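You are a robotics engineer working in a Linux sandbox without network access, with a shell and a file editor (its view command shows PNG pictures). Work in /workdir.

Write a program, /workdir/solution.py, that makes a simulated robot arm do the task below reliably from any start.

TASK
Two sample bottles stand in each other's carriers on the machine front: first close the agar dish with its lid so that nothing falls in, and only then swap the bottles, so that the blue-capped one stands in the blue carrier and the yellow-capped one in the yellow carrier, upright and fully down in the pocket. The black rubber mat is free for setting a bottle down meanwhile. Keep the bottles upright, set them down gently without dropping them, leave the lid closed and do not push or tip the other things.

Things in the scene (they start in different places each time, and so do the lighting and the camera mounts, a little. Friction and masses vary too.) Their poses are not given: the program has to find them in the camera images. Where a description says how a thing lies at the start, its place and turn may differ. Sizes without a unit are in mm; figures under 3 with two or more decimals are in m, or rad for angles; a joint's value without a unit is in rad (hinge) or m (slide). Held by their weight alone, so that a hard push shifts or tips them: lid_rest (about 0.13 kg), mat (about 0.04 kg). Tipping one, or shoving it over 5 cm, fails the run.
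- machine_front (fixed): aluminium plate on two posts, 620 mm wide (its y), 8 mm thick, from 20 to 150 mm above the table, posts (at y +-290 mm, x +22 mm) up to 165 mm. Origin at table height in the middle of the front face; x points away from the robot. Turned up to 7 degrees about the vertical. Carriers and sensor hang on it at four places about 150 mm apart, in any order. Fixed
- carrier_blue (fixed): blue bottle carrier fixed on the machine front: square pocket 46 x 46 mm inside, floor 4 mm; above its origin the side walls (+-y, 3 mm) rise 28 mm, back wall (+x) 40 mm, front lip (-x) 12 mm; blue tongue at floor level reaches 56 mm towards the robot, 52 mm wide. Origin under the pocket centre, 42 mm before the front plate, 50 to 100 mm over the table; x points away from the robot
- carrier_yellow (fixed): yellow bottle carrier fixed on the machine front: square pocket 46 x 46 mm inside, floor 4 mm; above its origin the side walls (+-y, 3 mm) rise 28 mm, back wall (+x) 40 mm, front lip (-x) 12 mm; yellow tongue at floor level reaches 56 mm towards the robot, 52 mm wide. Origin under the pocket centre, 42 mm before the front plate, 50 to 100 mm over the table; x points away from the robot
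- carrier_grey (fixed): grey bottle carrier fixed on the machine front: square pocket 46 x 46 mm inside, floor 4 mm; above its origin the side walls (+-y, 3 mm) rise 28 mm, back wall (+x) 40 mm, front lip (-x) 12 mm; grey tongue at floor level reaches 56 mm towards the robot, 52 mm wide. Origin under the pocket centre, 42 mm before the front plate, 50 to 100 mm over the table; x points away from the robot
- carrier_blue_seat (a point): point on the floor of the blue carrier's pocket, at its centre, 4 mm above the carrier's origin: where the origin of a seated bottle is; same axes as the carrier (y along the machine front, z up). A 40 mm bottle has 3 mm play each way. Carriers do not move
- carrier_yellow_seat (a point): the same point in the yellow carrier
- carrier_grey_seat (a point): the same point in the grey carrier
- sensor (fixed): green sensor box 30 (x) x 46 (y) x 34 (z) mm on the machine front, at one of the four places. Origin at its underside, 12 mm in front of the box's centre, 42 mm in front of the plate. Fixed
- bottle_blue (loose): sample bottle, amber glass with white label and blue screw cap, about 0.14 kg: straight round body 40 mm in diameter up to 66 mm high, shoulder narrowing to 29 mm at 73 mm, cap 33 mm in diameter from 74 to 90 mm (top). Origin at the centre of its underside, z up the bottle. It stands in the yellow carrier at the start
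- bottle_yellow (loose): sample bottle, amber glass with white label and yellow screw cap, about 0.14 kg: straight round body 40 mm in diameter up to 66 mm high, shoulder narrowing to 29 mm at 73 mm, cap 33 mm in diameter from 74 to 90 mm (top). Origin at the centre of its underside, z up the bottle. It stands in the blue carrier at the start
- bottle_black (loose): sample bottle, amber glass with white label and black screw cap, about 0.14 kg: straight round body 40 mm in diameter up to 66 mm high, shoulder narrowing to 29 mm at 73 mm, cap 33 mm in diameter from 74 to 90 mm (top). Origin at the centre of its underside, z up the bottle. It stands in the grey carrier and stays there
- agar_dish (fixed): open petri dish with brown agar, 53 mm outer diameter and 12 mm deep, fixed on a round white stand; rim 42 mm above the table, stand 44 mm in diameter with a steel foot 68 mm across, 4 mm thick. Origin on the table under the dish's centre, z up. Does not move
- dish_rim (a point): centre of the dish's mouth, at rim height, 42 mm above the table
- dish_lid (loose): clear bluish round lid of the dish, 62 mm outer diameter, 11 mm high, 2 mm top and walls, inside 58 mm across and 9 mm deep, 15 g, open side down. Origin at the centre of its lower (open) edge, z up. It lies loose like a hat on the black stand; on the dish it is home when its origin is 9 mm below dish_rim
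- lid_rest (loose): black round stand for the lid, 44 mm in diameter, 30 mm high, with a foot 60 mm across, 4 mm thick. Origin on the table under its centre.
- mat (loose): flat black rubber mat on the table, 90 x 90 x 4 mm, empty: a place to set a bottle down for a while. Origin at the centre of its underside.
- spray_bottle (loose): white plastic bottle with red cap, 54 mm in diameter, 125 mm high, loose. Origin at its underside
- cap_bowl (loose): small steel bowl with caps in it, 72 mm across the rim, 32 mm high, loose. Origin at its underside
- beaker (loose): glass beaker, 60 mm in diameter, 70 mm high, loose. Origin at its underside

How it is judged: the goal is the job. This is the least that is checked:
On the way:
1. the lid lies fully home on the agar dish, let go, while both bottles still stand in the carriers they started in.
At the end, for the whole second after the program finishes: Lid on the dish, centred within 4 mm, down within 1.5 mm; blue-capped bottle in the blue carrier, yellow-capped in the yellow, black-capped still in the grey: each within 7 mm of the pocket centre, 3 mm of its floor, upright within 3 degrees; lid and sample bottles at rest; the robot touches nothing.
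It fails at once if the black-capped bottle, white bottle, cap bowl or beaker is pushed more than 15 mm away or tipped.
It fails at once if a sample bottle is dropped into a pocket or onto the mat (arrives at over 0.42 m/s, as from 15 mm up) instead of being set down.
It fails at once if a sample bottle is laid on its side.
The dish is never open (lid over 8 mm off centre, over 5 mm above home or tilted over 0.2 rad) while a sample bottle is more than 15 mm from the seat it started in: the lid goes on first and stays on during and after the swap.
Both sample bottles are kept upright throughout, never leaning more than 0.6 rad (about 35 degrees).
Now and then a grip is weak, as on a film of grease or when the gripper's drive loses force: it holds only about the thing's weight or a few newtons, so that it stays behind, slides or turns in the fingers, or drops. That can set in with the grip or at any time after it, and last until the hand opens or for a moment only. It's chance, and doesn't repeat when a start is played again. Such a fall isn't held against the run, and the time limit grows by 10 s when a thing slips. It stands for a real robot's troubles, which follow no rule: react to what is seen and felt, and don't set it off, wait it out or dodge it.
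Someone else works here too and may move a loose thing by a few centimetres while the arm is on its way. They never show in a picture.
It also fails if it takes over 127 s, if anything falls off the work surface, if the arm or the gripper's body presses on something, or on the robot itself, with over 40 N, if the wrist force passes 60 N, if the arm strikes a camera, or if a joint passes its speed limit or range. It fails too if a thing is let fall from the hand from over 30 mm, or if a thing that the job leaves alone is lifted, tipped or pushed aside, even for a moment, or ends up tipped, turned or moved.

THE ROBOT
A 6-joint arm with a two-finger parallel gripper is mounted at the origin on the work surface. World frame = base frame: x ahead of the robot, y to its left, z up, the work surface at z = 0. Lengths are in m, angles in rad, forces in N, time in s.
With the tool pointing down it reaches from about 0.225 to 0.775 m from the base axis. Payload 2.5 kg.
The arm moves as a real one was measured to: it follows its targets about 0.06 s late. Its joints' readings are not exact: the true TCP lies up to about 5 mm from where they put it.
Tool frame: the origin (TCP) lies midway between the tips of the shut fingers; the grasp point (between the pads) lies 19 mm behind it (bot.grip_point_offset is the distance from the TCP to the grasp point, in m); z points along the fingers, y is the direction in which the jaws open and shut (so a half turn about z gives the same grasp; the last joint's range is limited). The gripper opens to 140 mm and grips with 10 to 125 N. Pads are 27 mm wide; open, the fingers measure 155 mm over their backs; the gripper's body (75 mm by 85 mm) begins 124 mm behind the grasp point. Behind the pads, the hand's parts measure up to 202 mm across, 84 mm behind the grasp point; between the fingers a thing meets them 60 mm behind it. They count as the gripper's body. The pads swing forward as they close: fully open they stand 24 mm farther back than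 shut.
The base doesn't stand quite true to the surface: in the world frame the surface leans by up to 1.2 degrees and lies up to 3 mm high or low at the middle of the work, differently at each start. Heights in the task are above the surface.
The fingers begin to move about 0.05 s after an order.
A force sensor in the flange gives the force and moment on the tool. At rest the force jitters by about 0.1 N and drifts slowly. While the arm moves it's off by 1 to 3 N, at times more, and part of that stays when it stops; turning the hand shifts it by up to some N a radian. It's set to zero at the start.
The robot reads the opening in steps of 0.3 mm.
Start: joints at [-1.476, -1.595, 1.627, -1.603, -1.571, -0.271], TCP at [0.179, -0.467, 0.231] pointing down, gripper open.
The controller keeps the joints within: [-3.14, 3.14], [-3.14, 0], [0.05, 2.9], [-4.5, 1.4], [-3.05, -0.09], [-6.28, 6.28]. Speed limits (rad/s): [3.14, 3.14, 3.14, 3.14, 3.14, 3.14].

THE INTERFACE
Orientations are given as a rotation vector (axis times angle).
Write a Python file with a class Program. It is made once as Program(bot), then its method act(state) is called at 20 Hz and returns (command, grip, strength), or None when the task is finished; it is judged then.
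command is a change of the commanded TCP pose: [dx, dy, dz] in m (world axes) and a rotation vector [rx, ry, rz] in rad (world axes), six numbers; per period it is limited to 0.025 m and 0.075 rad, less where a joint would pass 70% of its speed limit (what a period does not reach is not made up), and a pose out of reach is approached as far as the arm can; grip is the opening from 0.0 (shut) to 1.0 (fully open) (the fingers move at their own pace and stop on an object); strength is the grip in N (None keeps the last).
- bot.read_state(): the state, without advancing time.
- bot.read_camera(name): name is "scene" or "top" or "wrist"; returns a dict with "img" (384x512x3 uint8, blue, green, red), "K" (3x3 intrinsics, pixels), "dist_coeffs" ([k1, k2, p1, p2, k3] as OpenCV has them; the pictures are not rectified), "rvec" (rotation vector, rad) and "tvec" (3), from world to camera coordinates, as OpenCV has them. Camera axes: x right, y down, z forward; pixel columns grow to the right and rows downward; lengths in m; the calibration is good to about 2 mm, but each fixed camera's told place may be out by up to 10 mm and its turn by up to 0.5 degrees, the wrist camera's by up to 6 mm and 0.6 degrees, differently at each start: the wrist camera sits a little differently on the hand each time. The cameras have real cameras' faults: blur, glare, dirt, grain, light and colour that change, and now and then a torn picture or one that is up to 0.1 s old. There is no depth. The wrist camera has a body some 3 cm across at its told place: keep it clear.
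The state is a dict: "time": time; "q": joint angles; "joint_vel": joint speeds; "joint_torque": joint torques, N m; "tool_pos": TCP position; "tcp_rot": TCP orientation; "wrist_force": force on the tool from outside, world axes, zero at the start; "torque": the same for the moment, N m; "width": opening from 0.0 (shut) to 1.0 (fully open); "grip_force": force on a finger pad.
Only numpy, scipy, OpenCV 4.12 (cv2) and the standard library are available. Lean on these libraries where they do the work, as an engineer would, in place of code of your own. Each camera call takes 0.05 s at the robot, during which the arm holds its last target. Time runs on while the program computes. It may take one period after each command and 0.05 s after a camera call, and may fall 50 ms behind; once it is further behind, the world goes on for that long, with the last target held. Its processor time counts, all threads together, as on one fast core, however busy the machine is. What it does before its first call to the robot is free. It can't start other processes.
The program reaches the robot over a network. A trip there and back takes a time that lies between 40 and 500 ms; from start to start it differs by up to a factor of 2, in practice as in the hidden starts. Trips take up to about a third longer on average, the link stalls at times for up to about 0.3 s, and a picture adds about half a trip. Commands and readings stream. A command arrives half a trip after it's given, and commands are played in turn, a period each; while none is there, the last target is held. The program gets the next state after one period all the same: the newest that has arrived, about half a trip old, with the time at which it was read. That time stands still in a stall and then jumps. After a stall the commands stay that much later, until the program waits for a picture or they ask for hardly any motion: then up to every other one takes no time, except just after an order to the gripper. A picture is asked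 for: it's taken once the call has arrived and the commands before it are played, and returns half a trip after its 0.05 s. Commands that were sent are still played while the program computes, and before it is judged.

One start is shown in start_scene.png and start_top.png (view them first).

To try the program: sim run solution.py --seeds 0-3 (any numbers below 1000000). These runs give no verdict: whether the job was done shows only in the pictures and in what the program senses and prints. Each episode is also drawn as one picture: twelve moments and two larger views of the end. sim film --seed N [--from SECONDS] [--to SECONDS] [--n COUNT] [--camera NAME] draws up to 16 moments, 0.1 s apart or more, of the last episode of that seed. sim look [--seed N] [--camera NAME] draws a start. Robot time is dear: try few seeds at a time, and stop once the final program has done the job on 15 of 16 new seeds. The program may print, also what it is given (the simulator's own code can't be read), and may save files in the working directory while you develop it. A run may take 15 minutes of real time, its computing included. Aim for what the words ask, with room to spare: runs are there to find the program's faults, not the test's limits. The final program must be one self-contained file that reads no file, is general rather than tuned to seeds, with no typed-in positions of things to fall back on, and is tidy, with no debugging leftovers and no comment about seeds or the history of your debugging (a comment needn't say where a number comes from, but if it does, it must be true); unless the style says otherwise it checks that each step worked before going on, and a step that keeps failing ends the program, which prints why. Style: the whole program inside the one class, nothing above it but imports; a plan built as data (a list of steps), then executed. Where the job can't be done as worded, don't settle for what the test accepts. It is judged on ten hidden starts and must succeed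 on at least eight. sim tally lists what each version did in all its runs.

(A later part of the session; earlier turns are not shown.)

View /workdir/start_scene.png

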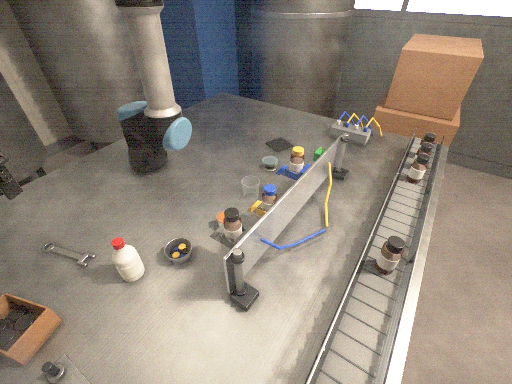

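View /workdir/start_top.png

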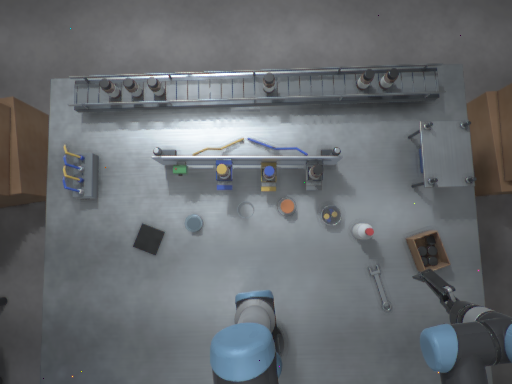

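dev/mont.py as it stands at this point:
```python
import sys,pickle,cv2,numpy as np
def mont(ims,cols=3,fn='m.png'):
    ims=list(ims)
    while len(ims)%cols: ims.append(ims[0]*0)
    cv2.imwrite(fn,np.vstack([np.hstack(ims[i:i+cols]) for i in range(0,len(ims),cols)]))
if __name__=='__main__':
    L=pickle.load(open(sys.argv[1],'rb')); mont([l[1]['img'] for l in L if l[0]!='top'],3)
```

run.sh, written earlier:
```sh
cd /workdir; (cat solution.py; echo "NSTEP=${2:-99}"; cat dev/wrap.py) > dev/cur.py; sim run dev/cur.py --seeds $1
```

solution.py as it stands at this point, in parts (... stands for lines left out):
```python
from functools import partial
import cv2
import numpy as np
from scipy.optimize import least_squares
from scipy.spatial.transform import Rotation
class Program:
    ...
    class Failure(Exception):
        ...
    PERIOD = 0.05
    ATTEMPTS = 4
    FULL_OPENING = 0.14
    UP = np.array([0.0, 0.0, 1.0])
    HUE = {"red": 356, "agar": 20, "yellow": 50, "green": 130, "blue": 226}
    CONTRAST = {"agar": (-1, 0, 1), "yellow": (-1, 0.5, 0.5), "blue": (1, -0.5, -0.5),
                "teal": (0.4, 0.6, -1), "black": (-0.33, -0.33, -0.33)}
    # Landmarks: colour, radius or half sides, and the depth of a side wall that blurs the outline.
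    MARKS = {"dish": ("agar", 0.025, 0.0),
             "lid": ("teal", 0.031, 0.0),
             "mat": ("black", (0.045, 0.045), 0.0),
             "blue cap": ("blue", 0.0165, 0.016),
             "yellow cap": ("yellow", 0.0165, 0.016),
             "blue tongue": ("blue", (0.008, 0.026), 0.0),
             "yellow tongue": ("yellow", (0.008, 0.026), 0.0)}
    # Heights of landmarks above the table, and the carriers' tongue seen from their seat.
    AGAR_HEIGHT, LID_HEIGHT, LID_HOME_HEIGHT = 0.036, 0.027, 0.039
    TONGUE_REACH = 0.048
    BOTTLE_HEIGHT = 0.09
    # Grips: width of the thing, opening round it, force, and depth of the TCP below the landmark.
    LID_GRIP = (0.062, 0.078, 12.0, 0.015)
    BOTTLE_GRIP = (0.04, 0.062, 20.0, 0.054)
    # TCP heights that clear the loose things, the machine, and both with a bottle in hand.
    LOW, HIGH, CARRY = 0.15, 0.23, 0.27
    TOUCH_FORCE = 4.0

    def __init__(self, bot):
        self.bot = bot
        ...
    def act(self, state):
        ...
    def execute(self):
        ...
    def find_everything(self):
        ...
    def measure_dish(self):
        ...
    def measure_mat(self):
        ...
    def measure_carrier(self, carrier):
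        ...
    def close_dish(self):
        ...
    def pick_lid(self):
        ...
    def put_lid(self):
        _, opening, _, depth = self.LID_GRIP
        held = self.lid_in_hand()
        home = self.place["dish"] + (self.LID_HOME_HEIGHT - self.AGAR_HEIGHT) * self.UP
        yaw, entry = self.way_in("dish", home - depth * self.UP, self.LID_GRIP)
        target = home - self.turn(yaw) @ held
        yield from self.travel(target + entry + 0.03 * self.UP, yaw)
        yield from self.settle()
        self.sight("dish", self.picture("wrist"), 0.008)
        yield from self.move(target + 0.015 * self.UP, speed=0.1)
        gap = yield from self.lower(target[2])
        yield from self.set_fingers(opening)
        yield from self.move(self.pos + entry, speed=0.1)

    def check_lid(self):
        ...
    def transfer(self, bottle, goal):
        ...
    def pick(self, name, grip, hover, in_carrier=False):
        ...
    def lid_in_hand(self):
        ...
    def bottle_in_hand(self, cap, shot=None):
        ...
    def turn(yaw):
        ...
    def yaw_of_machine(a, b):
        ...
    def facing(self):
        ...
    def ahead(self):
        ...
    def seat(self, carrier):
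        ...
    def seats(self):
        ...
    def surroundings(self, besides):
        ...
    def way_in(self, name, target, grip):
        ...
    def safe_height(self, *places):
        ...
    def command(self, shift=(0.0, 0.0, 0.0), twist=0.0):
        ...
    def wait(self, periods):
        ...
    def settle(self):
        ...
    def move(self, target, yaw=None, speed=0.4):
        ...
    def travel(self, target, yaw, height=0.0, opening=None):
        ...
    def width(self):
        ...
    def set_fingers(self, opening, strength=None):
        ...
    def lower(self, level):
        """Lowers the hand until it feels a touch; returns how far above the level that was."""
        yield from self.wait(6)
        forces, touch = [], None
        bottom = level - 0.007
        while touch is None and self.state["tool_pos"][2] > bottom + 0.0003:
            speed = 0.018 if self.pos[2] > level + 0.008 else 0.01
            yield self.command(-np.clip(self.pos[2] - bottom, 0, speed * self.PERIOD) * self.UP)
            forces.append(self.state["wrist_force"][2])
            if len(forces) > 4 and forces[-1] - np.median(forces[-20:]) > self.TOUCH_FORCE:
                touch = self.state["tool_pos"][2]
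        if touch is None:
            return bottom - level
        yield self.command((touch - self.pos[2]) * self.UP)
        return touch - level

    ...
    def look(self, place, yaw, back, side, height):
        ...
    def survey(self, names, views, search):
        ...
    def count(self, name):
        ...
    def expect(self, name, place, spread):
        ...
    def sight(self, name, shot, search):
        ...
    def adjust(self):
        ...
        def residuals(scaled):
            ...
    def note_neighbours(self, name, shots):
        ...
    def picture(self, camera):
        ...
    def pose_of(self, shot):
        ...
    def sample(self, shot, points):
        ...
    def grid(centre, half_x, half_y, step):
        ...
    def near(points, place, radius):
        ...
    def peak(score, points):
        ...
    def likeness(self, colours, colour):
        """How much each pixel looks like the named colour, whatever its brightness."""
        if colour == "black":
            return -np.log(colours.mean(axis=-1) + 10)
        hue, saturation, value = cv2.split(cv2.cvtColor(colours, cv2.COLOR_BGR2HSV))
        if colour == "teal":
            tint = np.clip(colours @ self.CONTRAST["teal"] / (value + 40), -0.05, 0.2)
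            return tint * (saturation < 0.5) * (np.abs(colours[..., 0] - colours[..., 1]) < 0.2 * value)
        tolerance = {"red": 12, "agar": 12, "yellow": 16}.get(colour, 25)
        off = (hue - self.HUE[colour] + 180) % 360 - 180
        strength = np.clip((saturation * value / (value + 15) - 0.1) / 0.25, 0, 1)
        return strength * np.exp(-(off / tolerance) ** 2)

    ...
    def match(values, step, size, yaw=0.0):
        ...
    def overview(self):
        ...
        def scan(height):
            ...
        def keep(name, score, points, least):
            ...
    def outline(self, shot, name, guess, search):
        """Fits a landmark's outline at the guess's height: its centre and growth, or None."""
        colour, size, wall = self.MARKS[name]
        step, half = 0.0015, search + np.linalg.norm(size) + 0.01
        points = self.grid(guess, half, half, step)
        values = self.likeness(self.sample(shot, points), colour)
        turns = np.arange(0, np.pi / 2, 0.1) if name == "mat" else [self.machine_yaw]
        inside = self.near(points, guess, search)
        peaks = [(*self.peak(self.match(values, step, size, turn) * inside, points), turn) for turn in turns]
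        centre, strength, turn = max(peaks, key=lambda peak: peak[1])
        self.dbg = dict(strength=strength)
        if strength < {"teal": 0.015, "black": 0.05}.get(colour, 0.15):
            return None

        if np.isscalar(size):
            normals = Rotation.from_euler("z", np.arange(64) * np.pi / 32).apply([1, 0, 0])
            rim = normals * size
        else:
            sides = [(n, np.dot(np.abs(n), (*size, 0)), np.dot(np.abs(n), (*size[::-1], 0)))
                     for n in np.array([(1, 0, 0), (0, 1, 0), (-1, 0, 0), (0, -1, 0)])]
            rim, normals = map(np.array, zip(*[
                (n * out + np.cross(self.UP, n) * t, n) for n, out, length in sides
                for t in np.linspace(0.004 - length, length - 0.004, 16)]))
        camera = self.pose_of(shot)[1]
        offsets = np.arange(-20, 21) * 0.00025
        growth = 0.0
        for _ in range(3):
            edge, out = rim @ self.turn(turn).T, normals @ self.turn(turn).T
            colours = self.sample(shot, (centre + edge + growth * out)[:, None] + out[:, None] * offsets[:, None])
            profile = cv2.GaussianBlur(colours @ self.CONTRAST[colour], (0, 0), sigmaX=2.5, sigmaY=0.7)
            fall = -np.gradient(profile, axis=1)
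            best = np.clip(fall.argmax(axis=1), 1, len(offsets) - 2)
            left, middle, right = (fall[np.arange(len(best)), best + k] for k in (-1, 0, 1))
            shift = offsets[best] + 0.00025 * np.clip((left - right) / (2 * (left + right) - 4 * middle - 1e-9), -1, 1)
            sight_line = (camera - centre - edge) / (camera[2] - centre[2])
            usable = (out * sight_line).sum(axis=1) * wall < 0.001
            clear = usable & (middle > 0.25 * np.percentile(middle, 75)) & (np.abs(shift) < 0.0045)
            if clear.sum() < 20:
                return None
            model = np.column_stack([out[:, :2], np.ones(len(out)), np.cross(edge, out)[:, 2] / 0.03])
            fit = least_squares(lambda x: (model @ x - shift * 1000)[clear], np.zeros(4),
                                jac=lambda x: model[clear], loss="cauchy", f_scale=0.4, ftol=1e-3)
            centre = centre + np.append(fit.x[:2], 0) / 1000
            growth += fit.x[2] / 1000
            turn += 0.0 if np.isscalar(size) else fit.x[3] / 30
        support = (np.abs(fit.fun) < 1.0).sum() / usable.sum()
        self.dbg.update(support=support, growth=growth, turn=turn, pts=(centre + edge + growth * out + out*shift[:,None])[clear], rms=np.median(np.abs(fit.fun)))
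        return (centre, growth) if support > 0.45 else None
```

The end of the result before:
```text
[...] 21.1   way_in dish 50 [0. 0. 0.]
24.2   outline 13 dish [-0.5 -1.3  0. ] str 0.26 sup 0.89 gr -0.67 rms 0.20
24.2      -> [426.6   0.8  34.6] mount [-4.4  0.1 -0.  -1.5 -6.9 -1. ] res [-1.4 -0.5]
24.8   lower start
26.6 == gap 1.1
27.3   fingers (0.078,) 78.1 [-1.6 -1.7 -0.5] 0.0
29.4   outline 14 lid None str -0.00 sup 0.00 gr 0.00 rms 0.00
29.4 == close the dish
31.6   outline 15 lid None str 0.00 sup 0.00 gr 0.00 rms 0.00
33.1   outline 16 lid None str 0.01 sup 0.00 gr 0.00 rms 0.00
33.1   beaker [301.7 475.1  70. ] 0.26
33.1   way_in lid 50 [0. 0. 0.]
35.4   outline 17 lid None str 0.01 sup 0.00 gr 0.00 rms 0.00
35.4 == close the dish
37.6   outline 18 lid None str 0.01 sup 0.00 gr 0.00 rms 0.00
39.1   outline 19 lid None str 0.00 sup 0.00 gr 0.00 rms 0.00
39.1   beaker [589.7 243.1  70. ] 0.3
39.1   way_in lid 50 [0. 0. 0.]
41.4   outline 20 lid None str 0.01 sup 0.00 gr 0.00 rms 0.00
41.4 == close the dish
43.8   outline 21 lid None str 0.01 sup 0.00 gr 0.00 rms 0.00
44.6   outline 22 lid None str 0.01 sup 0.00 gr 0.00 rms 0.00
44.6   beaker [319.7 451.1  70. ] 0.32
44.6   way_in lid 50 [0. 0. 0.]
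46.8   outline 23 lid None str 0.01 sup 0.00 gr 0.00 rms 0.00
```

```bash
cd /workdir; cat > dev/show.py <<'E'
import sys,pickle,glob,os,cv2,numpy as np
sys.path[:0]=['dev','.']; from mont import mont
def load(a):
    fs=sorted(glob.glob('data/r_*.pk'),key=os.path.getmtime)
    return pickle.load(open(fs[int(a)] if a.startswith('-') else [f for f in fs if a in f][-1],'rb'))
def crop(log,o,S=384):
    _,i,name,guess,search,m,my,r,d=o; c=log[i][1]
    Rw=cv2.Rodrigues(np.array(c['rvec']))[0].T; p=-Rw@np.array(c['tvec']); p=p+Rw@m[3:]; Rw=Rw@cv2.Rodrigues(m[:3])[0]
    pr=lambda P:cv2.projectPoints(np.ascontiguousarray((np.atleast_2d(P)-p)@Rw),np.zeros(3),np.zeros(3),c['K'],c['dist_coeffs'])[0].reshape(-1,2)
    u=pr(guess if r is None else r[0])[0]; k=S/150
    im=cv2.warpAffine(c['img'],np.array([[k,0,S/2-k*u[0]],[0,k,S/2-k*u[1]]]),(S,S),flags=cv2.INTER_CUBIC)
    if 'pts' in d:
        for q in pr(d['pts']): cv2.circle(im,tuple(int(round(x)) for x in (q-u)*k+S/2),1,(255,0,255) if r else (0,0,255),-1)
    cv2.putText(im,f'{i} {name}',(4,16),0,0.6,(0,255,0),1); return im
if __name__=='__main__':
    log,tr=load(sys.argv[1])[:2]
    if len(sys.argv)>2 and sys.argv[2]=='full': mont([log[int(i)][1]['img'] for i in sys.argv[3:]],3)
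    else:
        O=[t for t in tr if t[0]=='o']
        if len(sys.argv)>2: O=[o for o in O if int(sys.argv[2])<=o[1]<=int(sys.argv[3])]
        mont([crop(log,o,384 if len(O)<=16 else 260) for o in O],4 if len(O)<=16 else 7)
E
python3 dev/show.py -1 4 15
cat > dev/force.py <<'E'
import sys; sys.path[:0]=['dev']; from show import *
np.set_printoptions(precision=1,suppress=True,linewidth=200)
log,tr=load(sys.argv[1])[:2]
for t in tr:
    if t[0]=='s' and float(sys.argv[2])<=t[1]['time']<=float(sys.argv[3]):
        s=t[1]; print('%.2f'%s['time'],s['tool_pos']*1e3,'cmd %.1f'%(t[2][2]*1e3),s['wrist_force'],np.array(s['torque'])*10,'w %.1f g %.1f'%(s['width']*140,s['grip_force']))
E
python3 dev/force.py -1 24.3 27.6
```

View /workdir/m.png

```text
24.63 [426.6   0.5  52.4] cmd 47.2 [-1.7 -1.7 -0.1] [ 0.  -0.3  0.4] w 61.9 g 12.2
24.66 [426.6   0.5  52.4] cmd 42.6 [-1.5 -1.9  0.1] [ 0.1 -0.3  0.4] w 61.9 g 12.2
24.71 [426.6   0.5  52.4] cmd 38.9 [-2.  -2.   0.1] [ 0.2 -0.3  0.3] w 61.9 g 12.2
24.77 [426.6   0.5  52.4] cmd 37.4 [-1.4 -1.8  0.1] [ 0.1 -0.4  0.4] w 61.9 g 12.2
24.84 [426.6   0.5  52.4] cmd 37.4 [-1.6 -1.9 -0.1] [ 0.1 -0.3  0.4] w 61.9 g 12.2
24.88 [426.6   0.5  52.4] cmd 37.4 [-1.4 -1.9  0.7] [ 0.2 -0.2  0.4] w 61.9 g 12.2
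24.92 [426.7   0.5  51.8] cmd 37.4 [-1.5 -1.7  0.1] [ 0.1 -0.1  0.4] w 61.9 g 12.2
24.98 [426.8   0.4  48.3] cmd 37.4 [-1.6 -0.7  0.8] [ 0.1 -0.4  0.3] w 61.9 g 12.2
25.03 [426.8   0.5  44.2] cmd 37.4 [-1.9 -0.6 -1.5] [-0.1 -0.5  0.3] w 61.9 g 12.2
25.06 [426.7   0.5  42. ] cmd 37.4 [-2.2 -0.9 -1.2] [ 0.  -0.5  0.3] w 61.9 g 12.2
25.06 [426.7   0.5  42. ] cmd 36.5 [-2.2 -0.9 -1.2] [ 0.  -0.5  0.3] w 61.9 g 12.2
25.15 [426.4   0.6  37.6] cmd 35.6 [-1.1 -0.9 -1.8] [-0.  -0.2  0.3] w 61.9 g 12.2
25.23 [426.5   0.6  37.3] cmd 34.7 [-1.  -1.3 -0.6] [ 0.  -0.4  0.2] w 61.9 g 12.2
25.27 [426.5   0.5  37.3] cmd 33.8 [-1.3 -1.4 -0.8] [-0.1 -0.3  0.3] w 61.9 g 12.2
25.32 [426.5   0.5  37.4] cmd 32.9 [-1.5 -1.4 -1.3] [-0.  -0.3  0.2] w 61.9 g 12.2
25.37 [426.6   0.5  37.4] cmd 32.0 [-1.4 -1.3 -0.9] [-0.  -0.4  0.2] w 61.9 g 12.2
25.44 [426.6   0.5  37.4] cmd 31.1 [-1.5 -1.2 -0.6] [-0.1 -0.3  0.4] w 61.9 g 12.2
25.48 [426.6   0.5  36.9] cmd 30.2 [-2.2 -1.6 -0.2] [ 0.1 -0.3  0.4] w 61.9 g 12.2
25.53 [426.6   0.5  36.1] cmd 29.7 [-1.7 -2.   0.4] [ 0.2 -0.3  0.4] w 61.9 g 12.2
25.58 [426.6   0.5  35.2] cmd 29.2 [-1.1 -1.5  0.2] [ 0.1 -0.3  0.2] w 61.9 g 12.2
25.64 [426.6   0.5  34.1] cmd 28.7 [-1.7 -1.2  0.3] [ 0.  -0.3  0.4] w 61.9 g 12.2
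25.68 [426.6   0.5  33.3] cmd 28.2 [-1.7 -1.7 -0.1] [ 0.2 -0.3  0.3] w 61.9 g 12.2
25.73 [426.6   0.5  32.4] cmd 27.7 [-2. -1.  0.] [ 0.5 -0.1  0.4] w 61.9 g 12.2
25.78 [426.6   0.5  31.5] cmd 27.2 [-1.1 -0.6  0.1] [1.2 0.4 0.2] w 61.9 g 12.2
25.83 [426.5   0.6  30.6] cmd 26.7 [-1.5 -1.   0. ] [1.4 0.4 0.2] w 61.9 g 12.2
25.88 [426.5   0.6  29.9] cmd 26.2 [-1.2 -1.  -0. ] [1.6 0.6 0.3] w 61.9 g 12.2
25.94 [426.5   0.6  29.3] cmd 25.7 [-1.4 -1.2  0.3] [1.9 0.7 0.2] w 61.9 g 12.2
25.98 [426.5   0.6  28.9] cmd 25.2 [-1.3 -0.8  0.2] [2.2 0.8 0.2] w 61.9 g 12.2
26.03 [426.5   0.6  28.4] cmd 24.7 [-1.1 -0.5  0.5] [2.3 1.  0.4] w 61.9 g 12.2
26.08 [426.5   0.6  27.9] cmd 24.2 [-1.5 -1.2  0.5] [2.4 0.9 0.4] w 61.9 g 12.2
26.14 [426.5   0.6  27.3] cmd 23.7 [-1.7 -1.1  0.1] [2.5 1.1 0.3] w 61.9 g 12.2
26.18 [426.5   0.6  27. ] cmd 23.2 [-1.9 -1.5  0.2] [2.6 1.  0.3] w 61.9 g 12.2
26.21 [426.5   0.6  26.7] cmd 22.7 [-1.7 -1.1  0.6] [2.7 1.  0.3] w 61.9 g 12.2
26.28 [426.5   0.6  25.9] cmd 22.2 [-2.4 -0.9 -0.7] [2.8 1.1 0.4] w 61.9 g 12.2
26.32 [426.5   0.6  25.5] cmd 21.7 [-2.9 -0.9 -0.3] [2.6 1.  0.4] w 61.9 g 12.2
26.35 [426.5   0.6  25.2] cmd 21.2 [-2.2 -0.9 -0.3] [2.8 1.  0.4] w 61.9 g 12.2
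26.37 [426.5   0.6  25.1] cmd 20.7 [-2.6 -1.  -0.8] [2.8 1.  0.5] w 61.9 g 12.2
26.37 [426.5   0.6  25.1] cmd 20.2 [-2.6 -1.  -0.8] [2.8 1.  0.5] w 61.9 g 12.2
26.53 [426.6   0.6  23.6] cmd 23.6 [-5.3 -0.2 11.8] [ 8.8 13.1  0.8] w 61.9 g 12.9
26.59 [426.9   0.6  23.4] cmd 23.6 [-8.5  0.3 20.4] [13.5 24.4  0.9] w 61.9 g 13.4
26.62 [426.9   0.6  23.3] cmd 23.6 [-8.9  0.2 20.8] [14.  25.4  1. ] w 61.9 g 13.5
26.67 [426.9   0.7  23.4] cmd 23.6 [-8.5  0.1 19.7] [13.9 23.9  0.8] w 61.9 g 13.4
26.71 [427.    0.7  23.3] cmd 23.6 [-7.1  0.5 14.4] [14.1 18.8  0.6] w 61.9 g 13.0
26.76 [427.    0.7  22.9] cmd 23.6 [-11.    1.3  27.6] [17.7 32.5  0.7] w 61.9 g 14.0
26.82 [427.1   0.7  22.5] cmd 23.6 [-12.2   2.6  29.9] [20.  35.2  0.9] w 61.9 g 14.2
26.88 [427.2   0.7  21.9] cmd 23.6 [-10.2   2.5  24.3] [18.7 26.   0.4] w 61.9 g 14.0
26.92 [427.2   0.8  21.6] cmd 23.6 [-11.1   3.1  28.8] [21.2 31.7  0.7] w 61.9 g 14.3
26.97 [426.9   0.8  22.2] cmd 23.6 [-2.9 -0.7 -1.8] [4.3 1.3 0.3] w 61.9 g 12.4
26.99 [426.6   0.8  22.8] cmd 23.6 [-3.6  0.5 -0.6] [4.5 2.1 0.3] w 61.9 g 12.5
27.04 [426.7   0.6  23.6] cmd 23.6 [-1.8 -1.8  0.2] [ 0.1 -0.5  0.4] w 69.9 g 0.0
27.14 [426.6   0.5  23.6] cmd 23.6 [-1.8 -1.8 -0.8] [ 0.  -0.4  0.5] w 78.1 g 0.0
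27.19 [426.6   0.5  23.6] cmd 23.6 [-1.4 -1.9 -0.7] [-0.  -0.3  0.5] w 78.1 g 0.0
27.23 [426.6   0.5  23.6] cmd 23.6 [-1.1 -2.  -0.6] [ 0.  -0.4  0.4] w 78.1 g 0.0
27.28 [426.6   0.5  23.6] cmd 25.3 [-1.6 -1.7 -0.5] [ 0.1 -0.3  0.4] w 78.1 g 0.0
27.33 [426.6   0.5  23.6] cmd 30.5 [-1.8 -2.1 -0.3] [ 0.2 -0.3  0.4] w 78.1 g 0.0
27.39 [426.6   0.5  23.6] cmd 39.0 [-1.9 -1.8 -0.7] [ 0.  -0.3  0.5] w 78.1 g 0.0
27.44 [426.6   0.5  23.6] cmd 50.5 [-1.8 -2.  -0.5] [ 0.1 -0.3  0.5] w 78.1 g 0.0
27.49 [426.6   0.5  23.6] cmd 64.6 [-1.4 -1.8 -0.3] [ 0.1 -0.5  0.4] w 78.1 g 0.0
27.54 [426.6   0.5  23.6] cmd 80.8 [-1.8 -1.9 -0.2] [ 0.1 -0.3  0.3] w 78.1 g 0.0
27.57 [426.6   0.5  23.6] cmd 98.5 [-1.8 -2.2 -0.3] [ 0.1 -0.3  0.4] w 78.1 g 0.0
```

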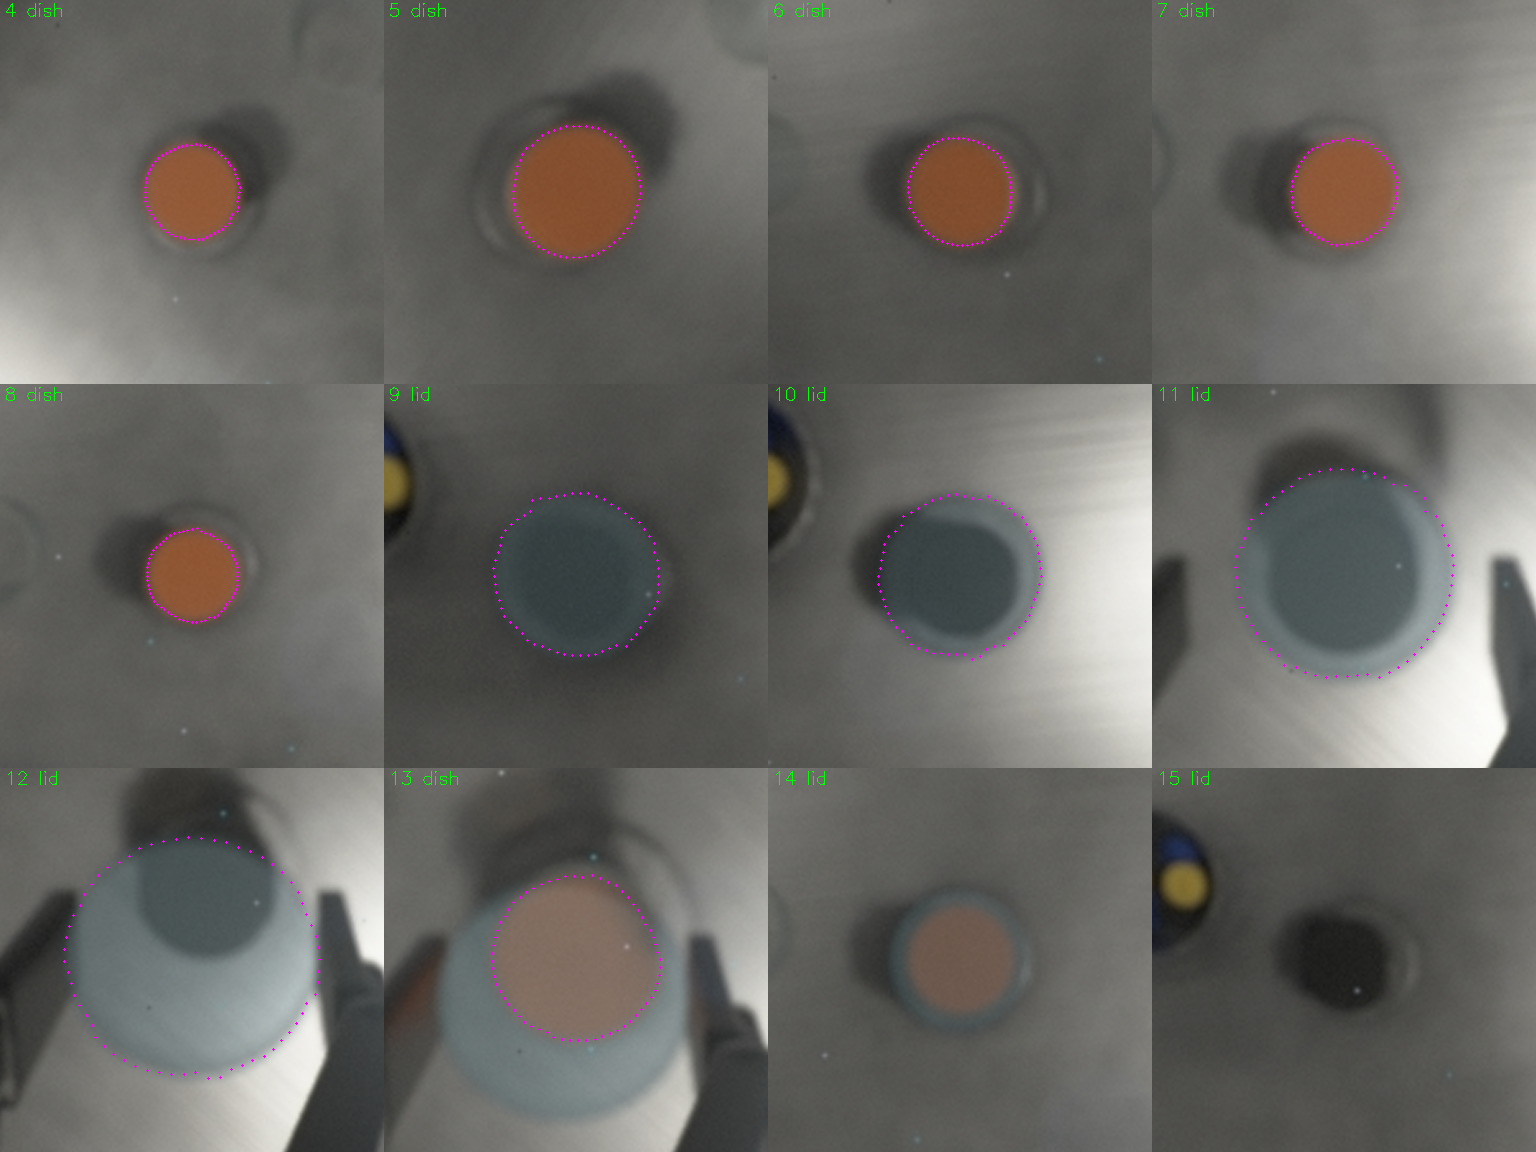

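```bash
cd /workdir; python3 - <<'E'
s=open('solution.py').read()
s=s.replace('(value + 40), -0.05, 0.2)','(value + 40), -0.005, 0.2)')
s=s.replace('LID_GRIP = (0.062, 0.078, 12.0','LID_GRIP = (0.062, 0.078, 10.0').replace('0.062, 20.0, 0.054','0.062, 12.0, 0.054')
s=s.replace('speed = 0.018 if self.pos[2] > level + 0.008 else 0.01','speed = 0.015 if self.pos[2] > level + 0.004 else 0.005')
s=s.replace('''        self.sight("dish", self.picture("wrist"), 0.008)
''','''        self.sight("dish", self.picture("wrist"), 0.008)
        home = self.place["dish"] + (self.LID_HOME_HEIGHT - self.AGAR_HEIGHT) * self.UP
        target = home - self.turn(yaw) @ held
''')
s=s.replace('{"teal": 0.015,','{"teal": 0.008,').replace('"dish": ("agar", 0.025, 0.0)','"dish": ("agar", 0.0245, 0.0)')
open('solution.py','w').write(s)
E
cat > dev/re.py <<'E'
E
rm dev/re.py
cat > dev/replay.py <<'E'
import sys; sys.path[:0]=['dev','.']; from show import *
from solution import Program
np.set_printoptions(precision=1,suppress=True,linewidth=200)
def make(log):
    class B:
        def read_state(s): return log[0][2]
        def read_camera(s,n): return s.c
    b=B(); p=Program(b)
    def shot(i): b.c=log[i][1]; return p.picture(log[i][0])
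    return p,shot
if __name__=='__main__':
    log,tr=load(sys.argv[1])[:2]; p,shot=make(log)
    for o in tr:
        if o[0]=='o' and int(sys.argv[2])<=o[1]<=int(sys.argv[3]):
            p.mount=o[5]; p.machine_yaw=o[6]; r=p.outline(shot(o[1]),o[2],o[3],o[4]); p.dbg.pop('pts',0)
            print(o[1],o[2],None if r is None else (r[0]-o[3])*1e3,{k:round(float(v),4) for k,v in p.dbg.items()})
E
python3 dev/replay.py -1 9 23; bash dev/run.sh 3; cat $(ls -t data/r_*.txt | head -1); python3 dev/show.py -1 9 99
```

View /workdir/m.png

```text
9 lid [ -3.  -10.7   0. ] {'strength': 0.0772, 'support': 0.875, 'growth': 0.001, 'turn': -0.1218, 'rms': 0.45}
10 lid [-0.2  0.1  0. ] {'strength': 0.0657, 'support': 0.8906, 'growth': 0.0001, 'turn': -0.1218, 'rms': 0.3133}
11 lid [0.1 0.1 0. ] {'strength': 0.0683, 'support': 0.8594, 'growth': 0.0005, 'turn': -0.1218, 'rms': 0.3794}
12 lid [0.6 0.6 0. ] {'strength': 0.0579, 'support': 0.875, 'growth': 0.0007, 'turn': -0.1218, 'rms': 0.2894}
13 dish [-0.5  1.3  0. ] {'strength': 0.2724, 'support': 0.8906, 'growth': -0.0002, 'turn': -0.1218, 'rms': 0.2174}
14 lid [ 1.1 -0.4  0. ] {'strength': 0.0104, 'support': 0.75, 'growth': 0.001, 'turn': -0.1218, 'rms': 0.5812}
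15 lid None {'strength': 0.0028}
16 lid [ 33.3 -25.3   0. ] {'strength': 0.0091, 'support': 0.4688, 'growth': -0.0034, 'turn': -0.1218, 'rms': 1.0552}
17 lid None {'strength': 0.0059}
18 lid [ 34.4 -23.    0. ] {'strength': 0.0096, 'support': 0.5, 'growth': -0.0032, 'turn': -0.1218, 'rms': 1.0176}
19 lid None {'strength': 0.0046}
20 lid None {'strength': 0.006}
21 lid None {'strength': 0.0058}
22 lid None {'strength': 0.0058}
23 lid None {'strength': 0.0057}
seed 3: ran (83.83 s, 0.43 s of it while the program computed)
  peaks (forces smoothed over 0.04 s; joint_speed as a share of its limit): {'wrist_N': 34.89, 'joint_speed': 0.6}
  printed:
    0.0 == find everything
    1.5 == measure the dish
    9.7 == close the dish
    25.3 == gap 6.8
    27.3 == measure the mat
    30.3 == measure the blue carrier
    34.4 == measure the yellow carrier
    37.4 == blue bottle to the mat
    49.4 == gap 0.3
    50.7 == yellow bottle to its carrier
    64.3 == gap 2.9
    65.7 == blue bottle to its carrier
    80.3 == gap 0.9
    Done: the dish is closed and the bottles are swapped.
    data/r_39309_18464
seed 3 drawn, picture: /workdir/pics/film_4_3.png
1 run
0.0 == find everything
1.5 == measure the dish
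2.5   outline 4 dish [-6.8  0.1  0. ] str 0.80 sup 1.00 gr -0.48 rms 0.19
2.5      -> [ 322.6 -354.5   36.2] mount [ 0.3 -0.   0.   0.  -0.1 -0. ] res [ 0. -0.]
3.9   outline 5 dish [2.  2.2 0. ] str 0.83 sup 1.00 gr -0.75 rms 0.12
3.9      -> [ 324.6 -356.5   29.5] mount [ 5.1 -0.5  5.5  0.  -0.1 -0.1] res [-0.   0.3]
6.9   outline 6 dish [1.5 2.1 0. ] str 0.80 sup 1.00 gr -0.19 rms 0.13
6.9      -> [ 323.2 -357.2   29. ] mount [ 5.   0.8  5.7  1.  -0.  -0.1] res [0. 0.]
8.3   outline 7 dish [-0.1 -1.8  0. ] str 0.83 sup 1.00 gr -0.07 rms 0.11
8.3      -> [ 323.7 -356.6   32.3] mount [ 5.6 -4.1  4.4  2.5  0.6  0.1] res [-0.4 -0. ]
9.7   outline 8 dish [1.6 2.  0. ] str 0.76 sup 0.94 gr -0.15 rms 0.29
9.7      -> [ 323.3 -356.7   31.2] mount [ 1.1  1.9  5.8  0.4 -1.1 -0.3] res [2.3 1.4]
9.7   beaker [ 379.3 -238.7   70. ] 0.26
9.7 == close the dish
13.1   outline 9 lid [-5.6  0.4  0. ] str 0.08 sup 0.61 gr 0.65 rms 0.89
13.1      -> [454.5 260.9  28.1] mount [ 1.1  1.9  5.8  0.4 -1.1 -0.3] res [ 0. -0.]
14.4   outline 10 lid [ 1.  -0.2  0. ] str 0.08 sup 0.84 gr 0.06 rms 0.36
14.4      -> [453.9 261.   28.9] mount [ 0.6  1.9  7.5  0.3 -1.3 -0.3] res [0.  0.8]
14.4   beaker [519.9 177.   70. ] 0.4
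14.4   way_in lid -35 [0. 0. 0.]
16.7   outline 11 lid [ 0.9 -0.8  0. ] str 0.09 sup 0.80 gr 0.95 rms 0.34
16.7      -> [454.  261.3  27.3] mount [ 1.8  4.6  8.  -0.8 -0.8 -0.2] res [-0.3  0.3]
18.2   fingers (0.0, 10.0) 61.4 [-1.  -3.1 -0.5] 10.8
19.2   outline 12 lid [0.1 0.8 0. ] str 0.09 sup 0.92 gr 1.39 rms 0.23
19.2   way_in dish 0 [0. 0. 0.]
23.5   outline 13 dish None str 0.13 sup 0.00 gr 0.00 rms 0.00
24.1   lower start
25.3 == gap 6.8
25.9   fingers (0.078,) 78.1 [-0.4 -3.  -0.6] 0.0
27.3   outline 14 lid [1.8 1.1 0. ] str 0.03 sup 0.75 gr 0.93 rms 0.40
27.3 == measure the mat
28.9   outline 15 mat [ 1.3 -1.8  0. ] str 0.89 sup 0.98 gr -1.32 rms 0.17
28.9      -> [ 393.6 -202.3    3.3] mount [ 1.8  4.6  8.  -0.8 -0.8 -0.2] res [-0.  0.]
30.3   outline 16 mat [0.  1.5 0. ] str 1.00 sup 1.00 gr -1.22 rms 0.15
30.3      -> [ 393.6 -203.1   -0.7] mount [ 1.8  4.6  8.  -0.7 -0.8 -0.3] res [0. 0.]
30.3   beaker [ 405.6 -199.1   70. ] 0.35
30.3 == measure the blue carrier
33.2   outline 17 blue tongue [-1.2 -0.7  0. ] str 0.89 sup 0.97 gr -0.14 rms 0.17
33.2      -> [561.2  75.7  79. ] mount [ 1.8  4.6  8.  -0.7 -0.8 -0.3] res [-0. -0.]
33.2   outline 17 yellow cap [-2.  -1.2  0. ] str 0.81 sup 1.00 gr 0.16 rms 0.23
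33.2      -> [606.8  76.3 169.5] mount [ 1.8  4.6  8.  -0.7 -0.8 -0.3] res [-0. -0.]
34.4   outline 18 blue tongue [ 0.  -0.2  0. ] str 0.89 sup 1.00 gr -0.45 rms 0.17
34.4      -> [561.2  75.8  79.7] mount [ 1.8  4.6  8.  -0.7 -0.8 -0.3] res [-0.  0.]
34.4   outline 18 yellow cap [-0.1 -0.   0. ] str 0.85 sup 0.95 gr -0.16 rms 0.23
34.4      -> [606.8  76.3 169.6] mount [ 1.8  4.6  7.9 -0.7 -0.8 -0.3] res [-0.  -0.1]
34.4 == measure the yellow carrier
36.2   outline 19 yellow tongue [1.6 1.6 0. ] str 0.80 sup 1.00 gr 0.09 rms 0.19
36.2      -> [ 564.5 -226.6   78.4] mount [ 1.8  4.6  7.9 -0.7 -0.8 -0.3] res [0. 0.]
36.2   outline 19 blue cap [1.1 0.5 0. ] str 0.91 sup 0.90 gr -0.61 rms 0.14
36.2      -> [ 610.  -225.4  168.3] mount [ 1.8  4.6  7.9 -0.7 -0.8 -0.3] res [0. 0.]
37.4   outline 20 yellow tongue [ 0.1 -0.6  0. ] str 0.84 sup 1.00 gr 0.02 rms 0.14
37.4      -> [ 564.6 -226.3   76.1] mount [ 1.8  4.7  7.8 -0.7 -0.8 -0.3] res [-0.   0.1]
37.4   outline 20 blue cap [-0.1 -1.6  0. ] str 0.92 sup 1.00 gr -0.50 rms 0.13
37.4      -> [ 611.1 -224.6  163.7] mount [ 1.8  4.7  8.  -0.8 -0.8 -0.4] res [-0.  -0.2]
37.4 == blue bottle to the mat
38.8   outline 21 blue cap [-0.5 -0.3  0. ] str 0.94 sup 1.00 gr -0.42 rms 0.10
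38.8      -> [ 611.2 -224.5  163.9] mount [ 1.3  5.2  8.3 -1.  -1.  -0.4] res [-0.7 -0.9]
40.7   fingers (0.0, 12.0) 38.9 [-0.5 -2.8  0.1] 14.7
41.8   outline 22 blue cap [-0.1  0.4  0. ] str 0.88 sup 1.00 gr -0.70 rms 0.08
43.6   outline 23 mat [0.3 1.1 0. ] str 0.96 sup 0.88 gr -0.90 rms 0.33
43.6      -> [ 393.5 -203.2   -0.6] mount [ 1.   6.4  8.4 -1.4 -1.2 -0.4] res [1.6 0.4]
43.6   way_in mat 65 [0. 0. 0.]
46.6   outline 24 blue cap [0.3 0.6 0. ] str 0.91 sup 1.00 gr -0.62 rms 0.05
47.5   lower start
49.4 == gap 0.3
49.9   fingers (0.062,) 61.9 [ 0.5 -2.  -0.1] 0.0
50.7   outline 25 blue cap [-0.7 -0.6  0. ] str 0.88 sup 1.00 gr -0.37 rms 0.22
50.7      -> [ 393.2 -202.2   89.7] mount [ 1.5  6.   8.  -1.2 -1.  -0.3] res [-0. -0.]
50.7 == yellow bottle to its carrier
53.9   outline 26 yellow cap [-0.5 -0.3  0. ] str 0.85 sup 1.00 gr -0.35 rms 0.14
53.9      -> [606.8  76.3 169.8] mount [ 1.   6.4  8.3 -1.4 -1.2 -0.3] res [-0.7 -1.2]
55.9   fingers (0.0, 12.0) 38.9 [-0.5 -3.   0.9] 14.6
56.9   outline 27 yellow cap [2.3 0.2 0. ] str 0.72 sup 0.77 gr -1.22 rms 0.17
59.9   outline 28 yellow tongue [0. 0. 0.] str 0.85 sup 1.00 gr 0.04 rms 0.10
59.9      -> [ 564.5 -226.2   76.1] mount [ 1.   6.4  8.3 -1.4 -1.2 -0.3] res [0. 0.]
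59.9   outline 28 yellow cap [2.2 0.2 0. ] str 0.80 sup 0.90 gr -1.37 rms 0.10
60.7   lower start
64.3 == gap 2.9
65.0   fingers (0.062,) 61.9 [-0.6 -3.1 -0.6] 0.0
65.7   outline 29 yellow cap [1.2 0.5 0. ] str 0.50 sup 1.00 gr -0.71 rms 0.17
65.7      -> [ 611.4 -226.2  169. ] mount [ 1.5  6.   8.1 -1.2 -1.  -0.4] res [0. 0.]
65.7 == blue bottle to its carrier
65.7   way_in blue cap 70 [0. 0. 0.]
68.8   outline 30 blue cap [ 0.4 -0.2  0. ] str 0.90 sup 1.00 gr -0.22 rms 0.18
68.8      -> [ 393.  -202.4   89.7] mount [ 1.5  6.1  8.2 -1.3 -1.  -0.2] res [-0.4  0.7]
70.9   fingers (0.0, 12.0) 39.2 [ 1.2 -0.8 -0.2] 13.2
71.8   outline 31 blue cap [-0.4  0.2  0. ] str 0.90 sup 1.00 gr -0.64 rms 0.06
75.5   outline 32 blue tongue [ 0.1 -0.   0. ] str 0.92 sup 1.00 gr 0.02 rms 0.14
75.5      -> [561.1  75.8  79.5] mount [ 1.6  6.1  8.2 -1.3 -1.  -0.2] res [-0.1  0.2]
75.5   outline 32 blue cap [-0.7  0.3  0. ] str 0.90 sup 0.95 gr -0.78 rms 0.06
76.4   lower start
80.3 == gap 0.9
80.9   fingers (0.062,) 61.9 [-0.8 -2.5 -1.2] 0.0
81.6   outline 33 blue cap [-0.1  1.7  0. ] str 0.59 sup 1.00 gr -0.79 rms 0.24
81.6      -> [609.3  74.7 170.4] mount [ 1.6  6.   8.1 -1.2 -0.9 -0.4] res [ 0. -0.]
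```

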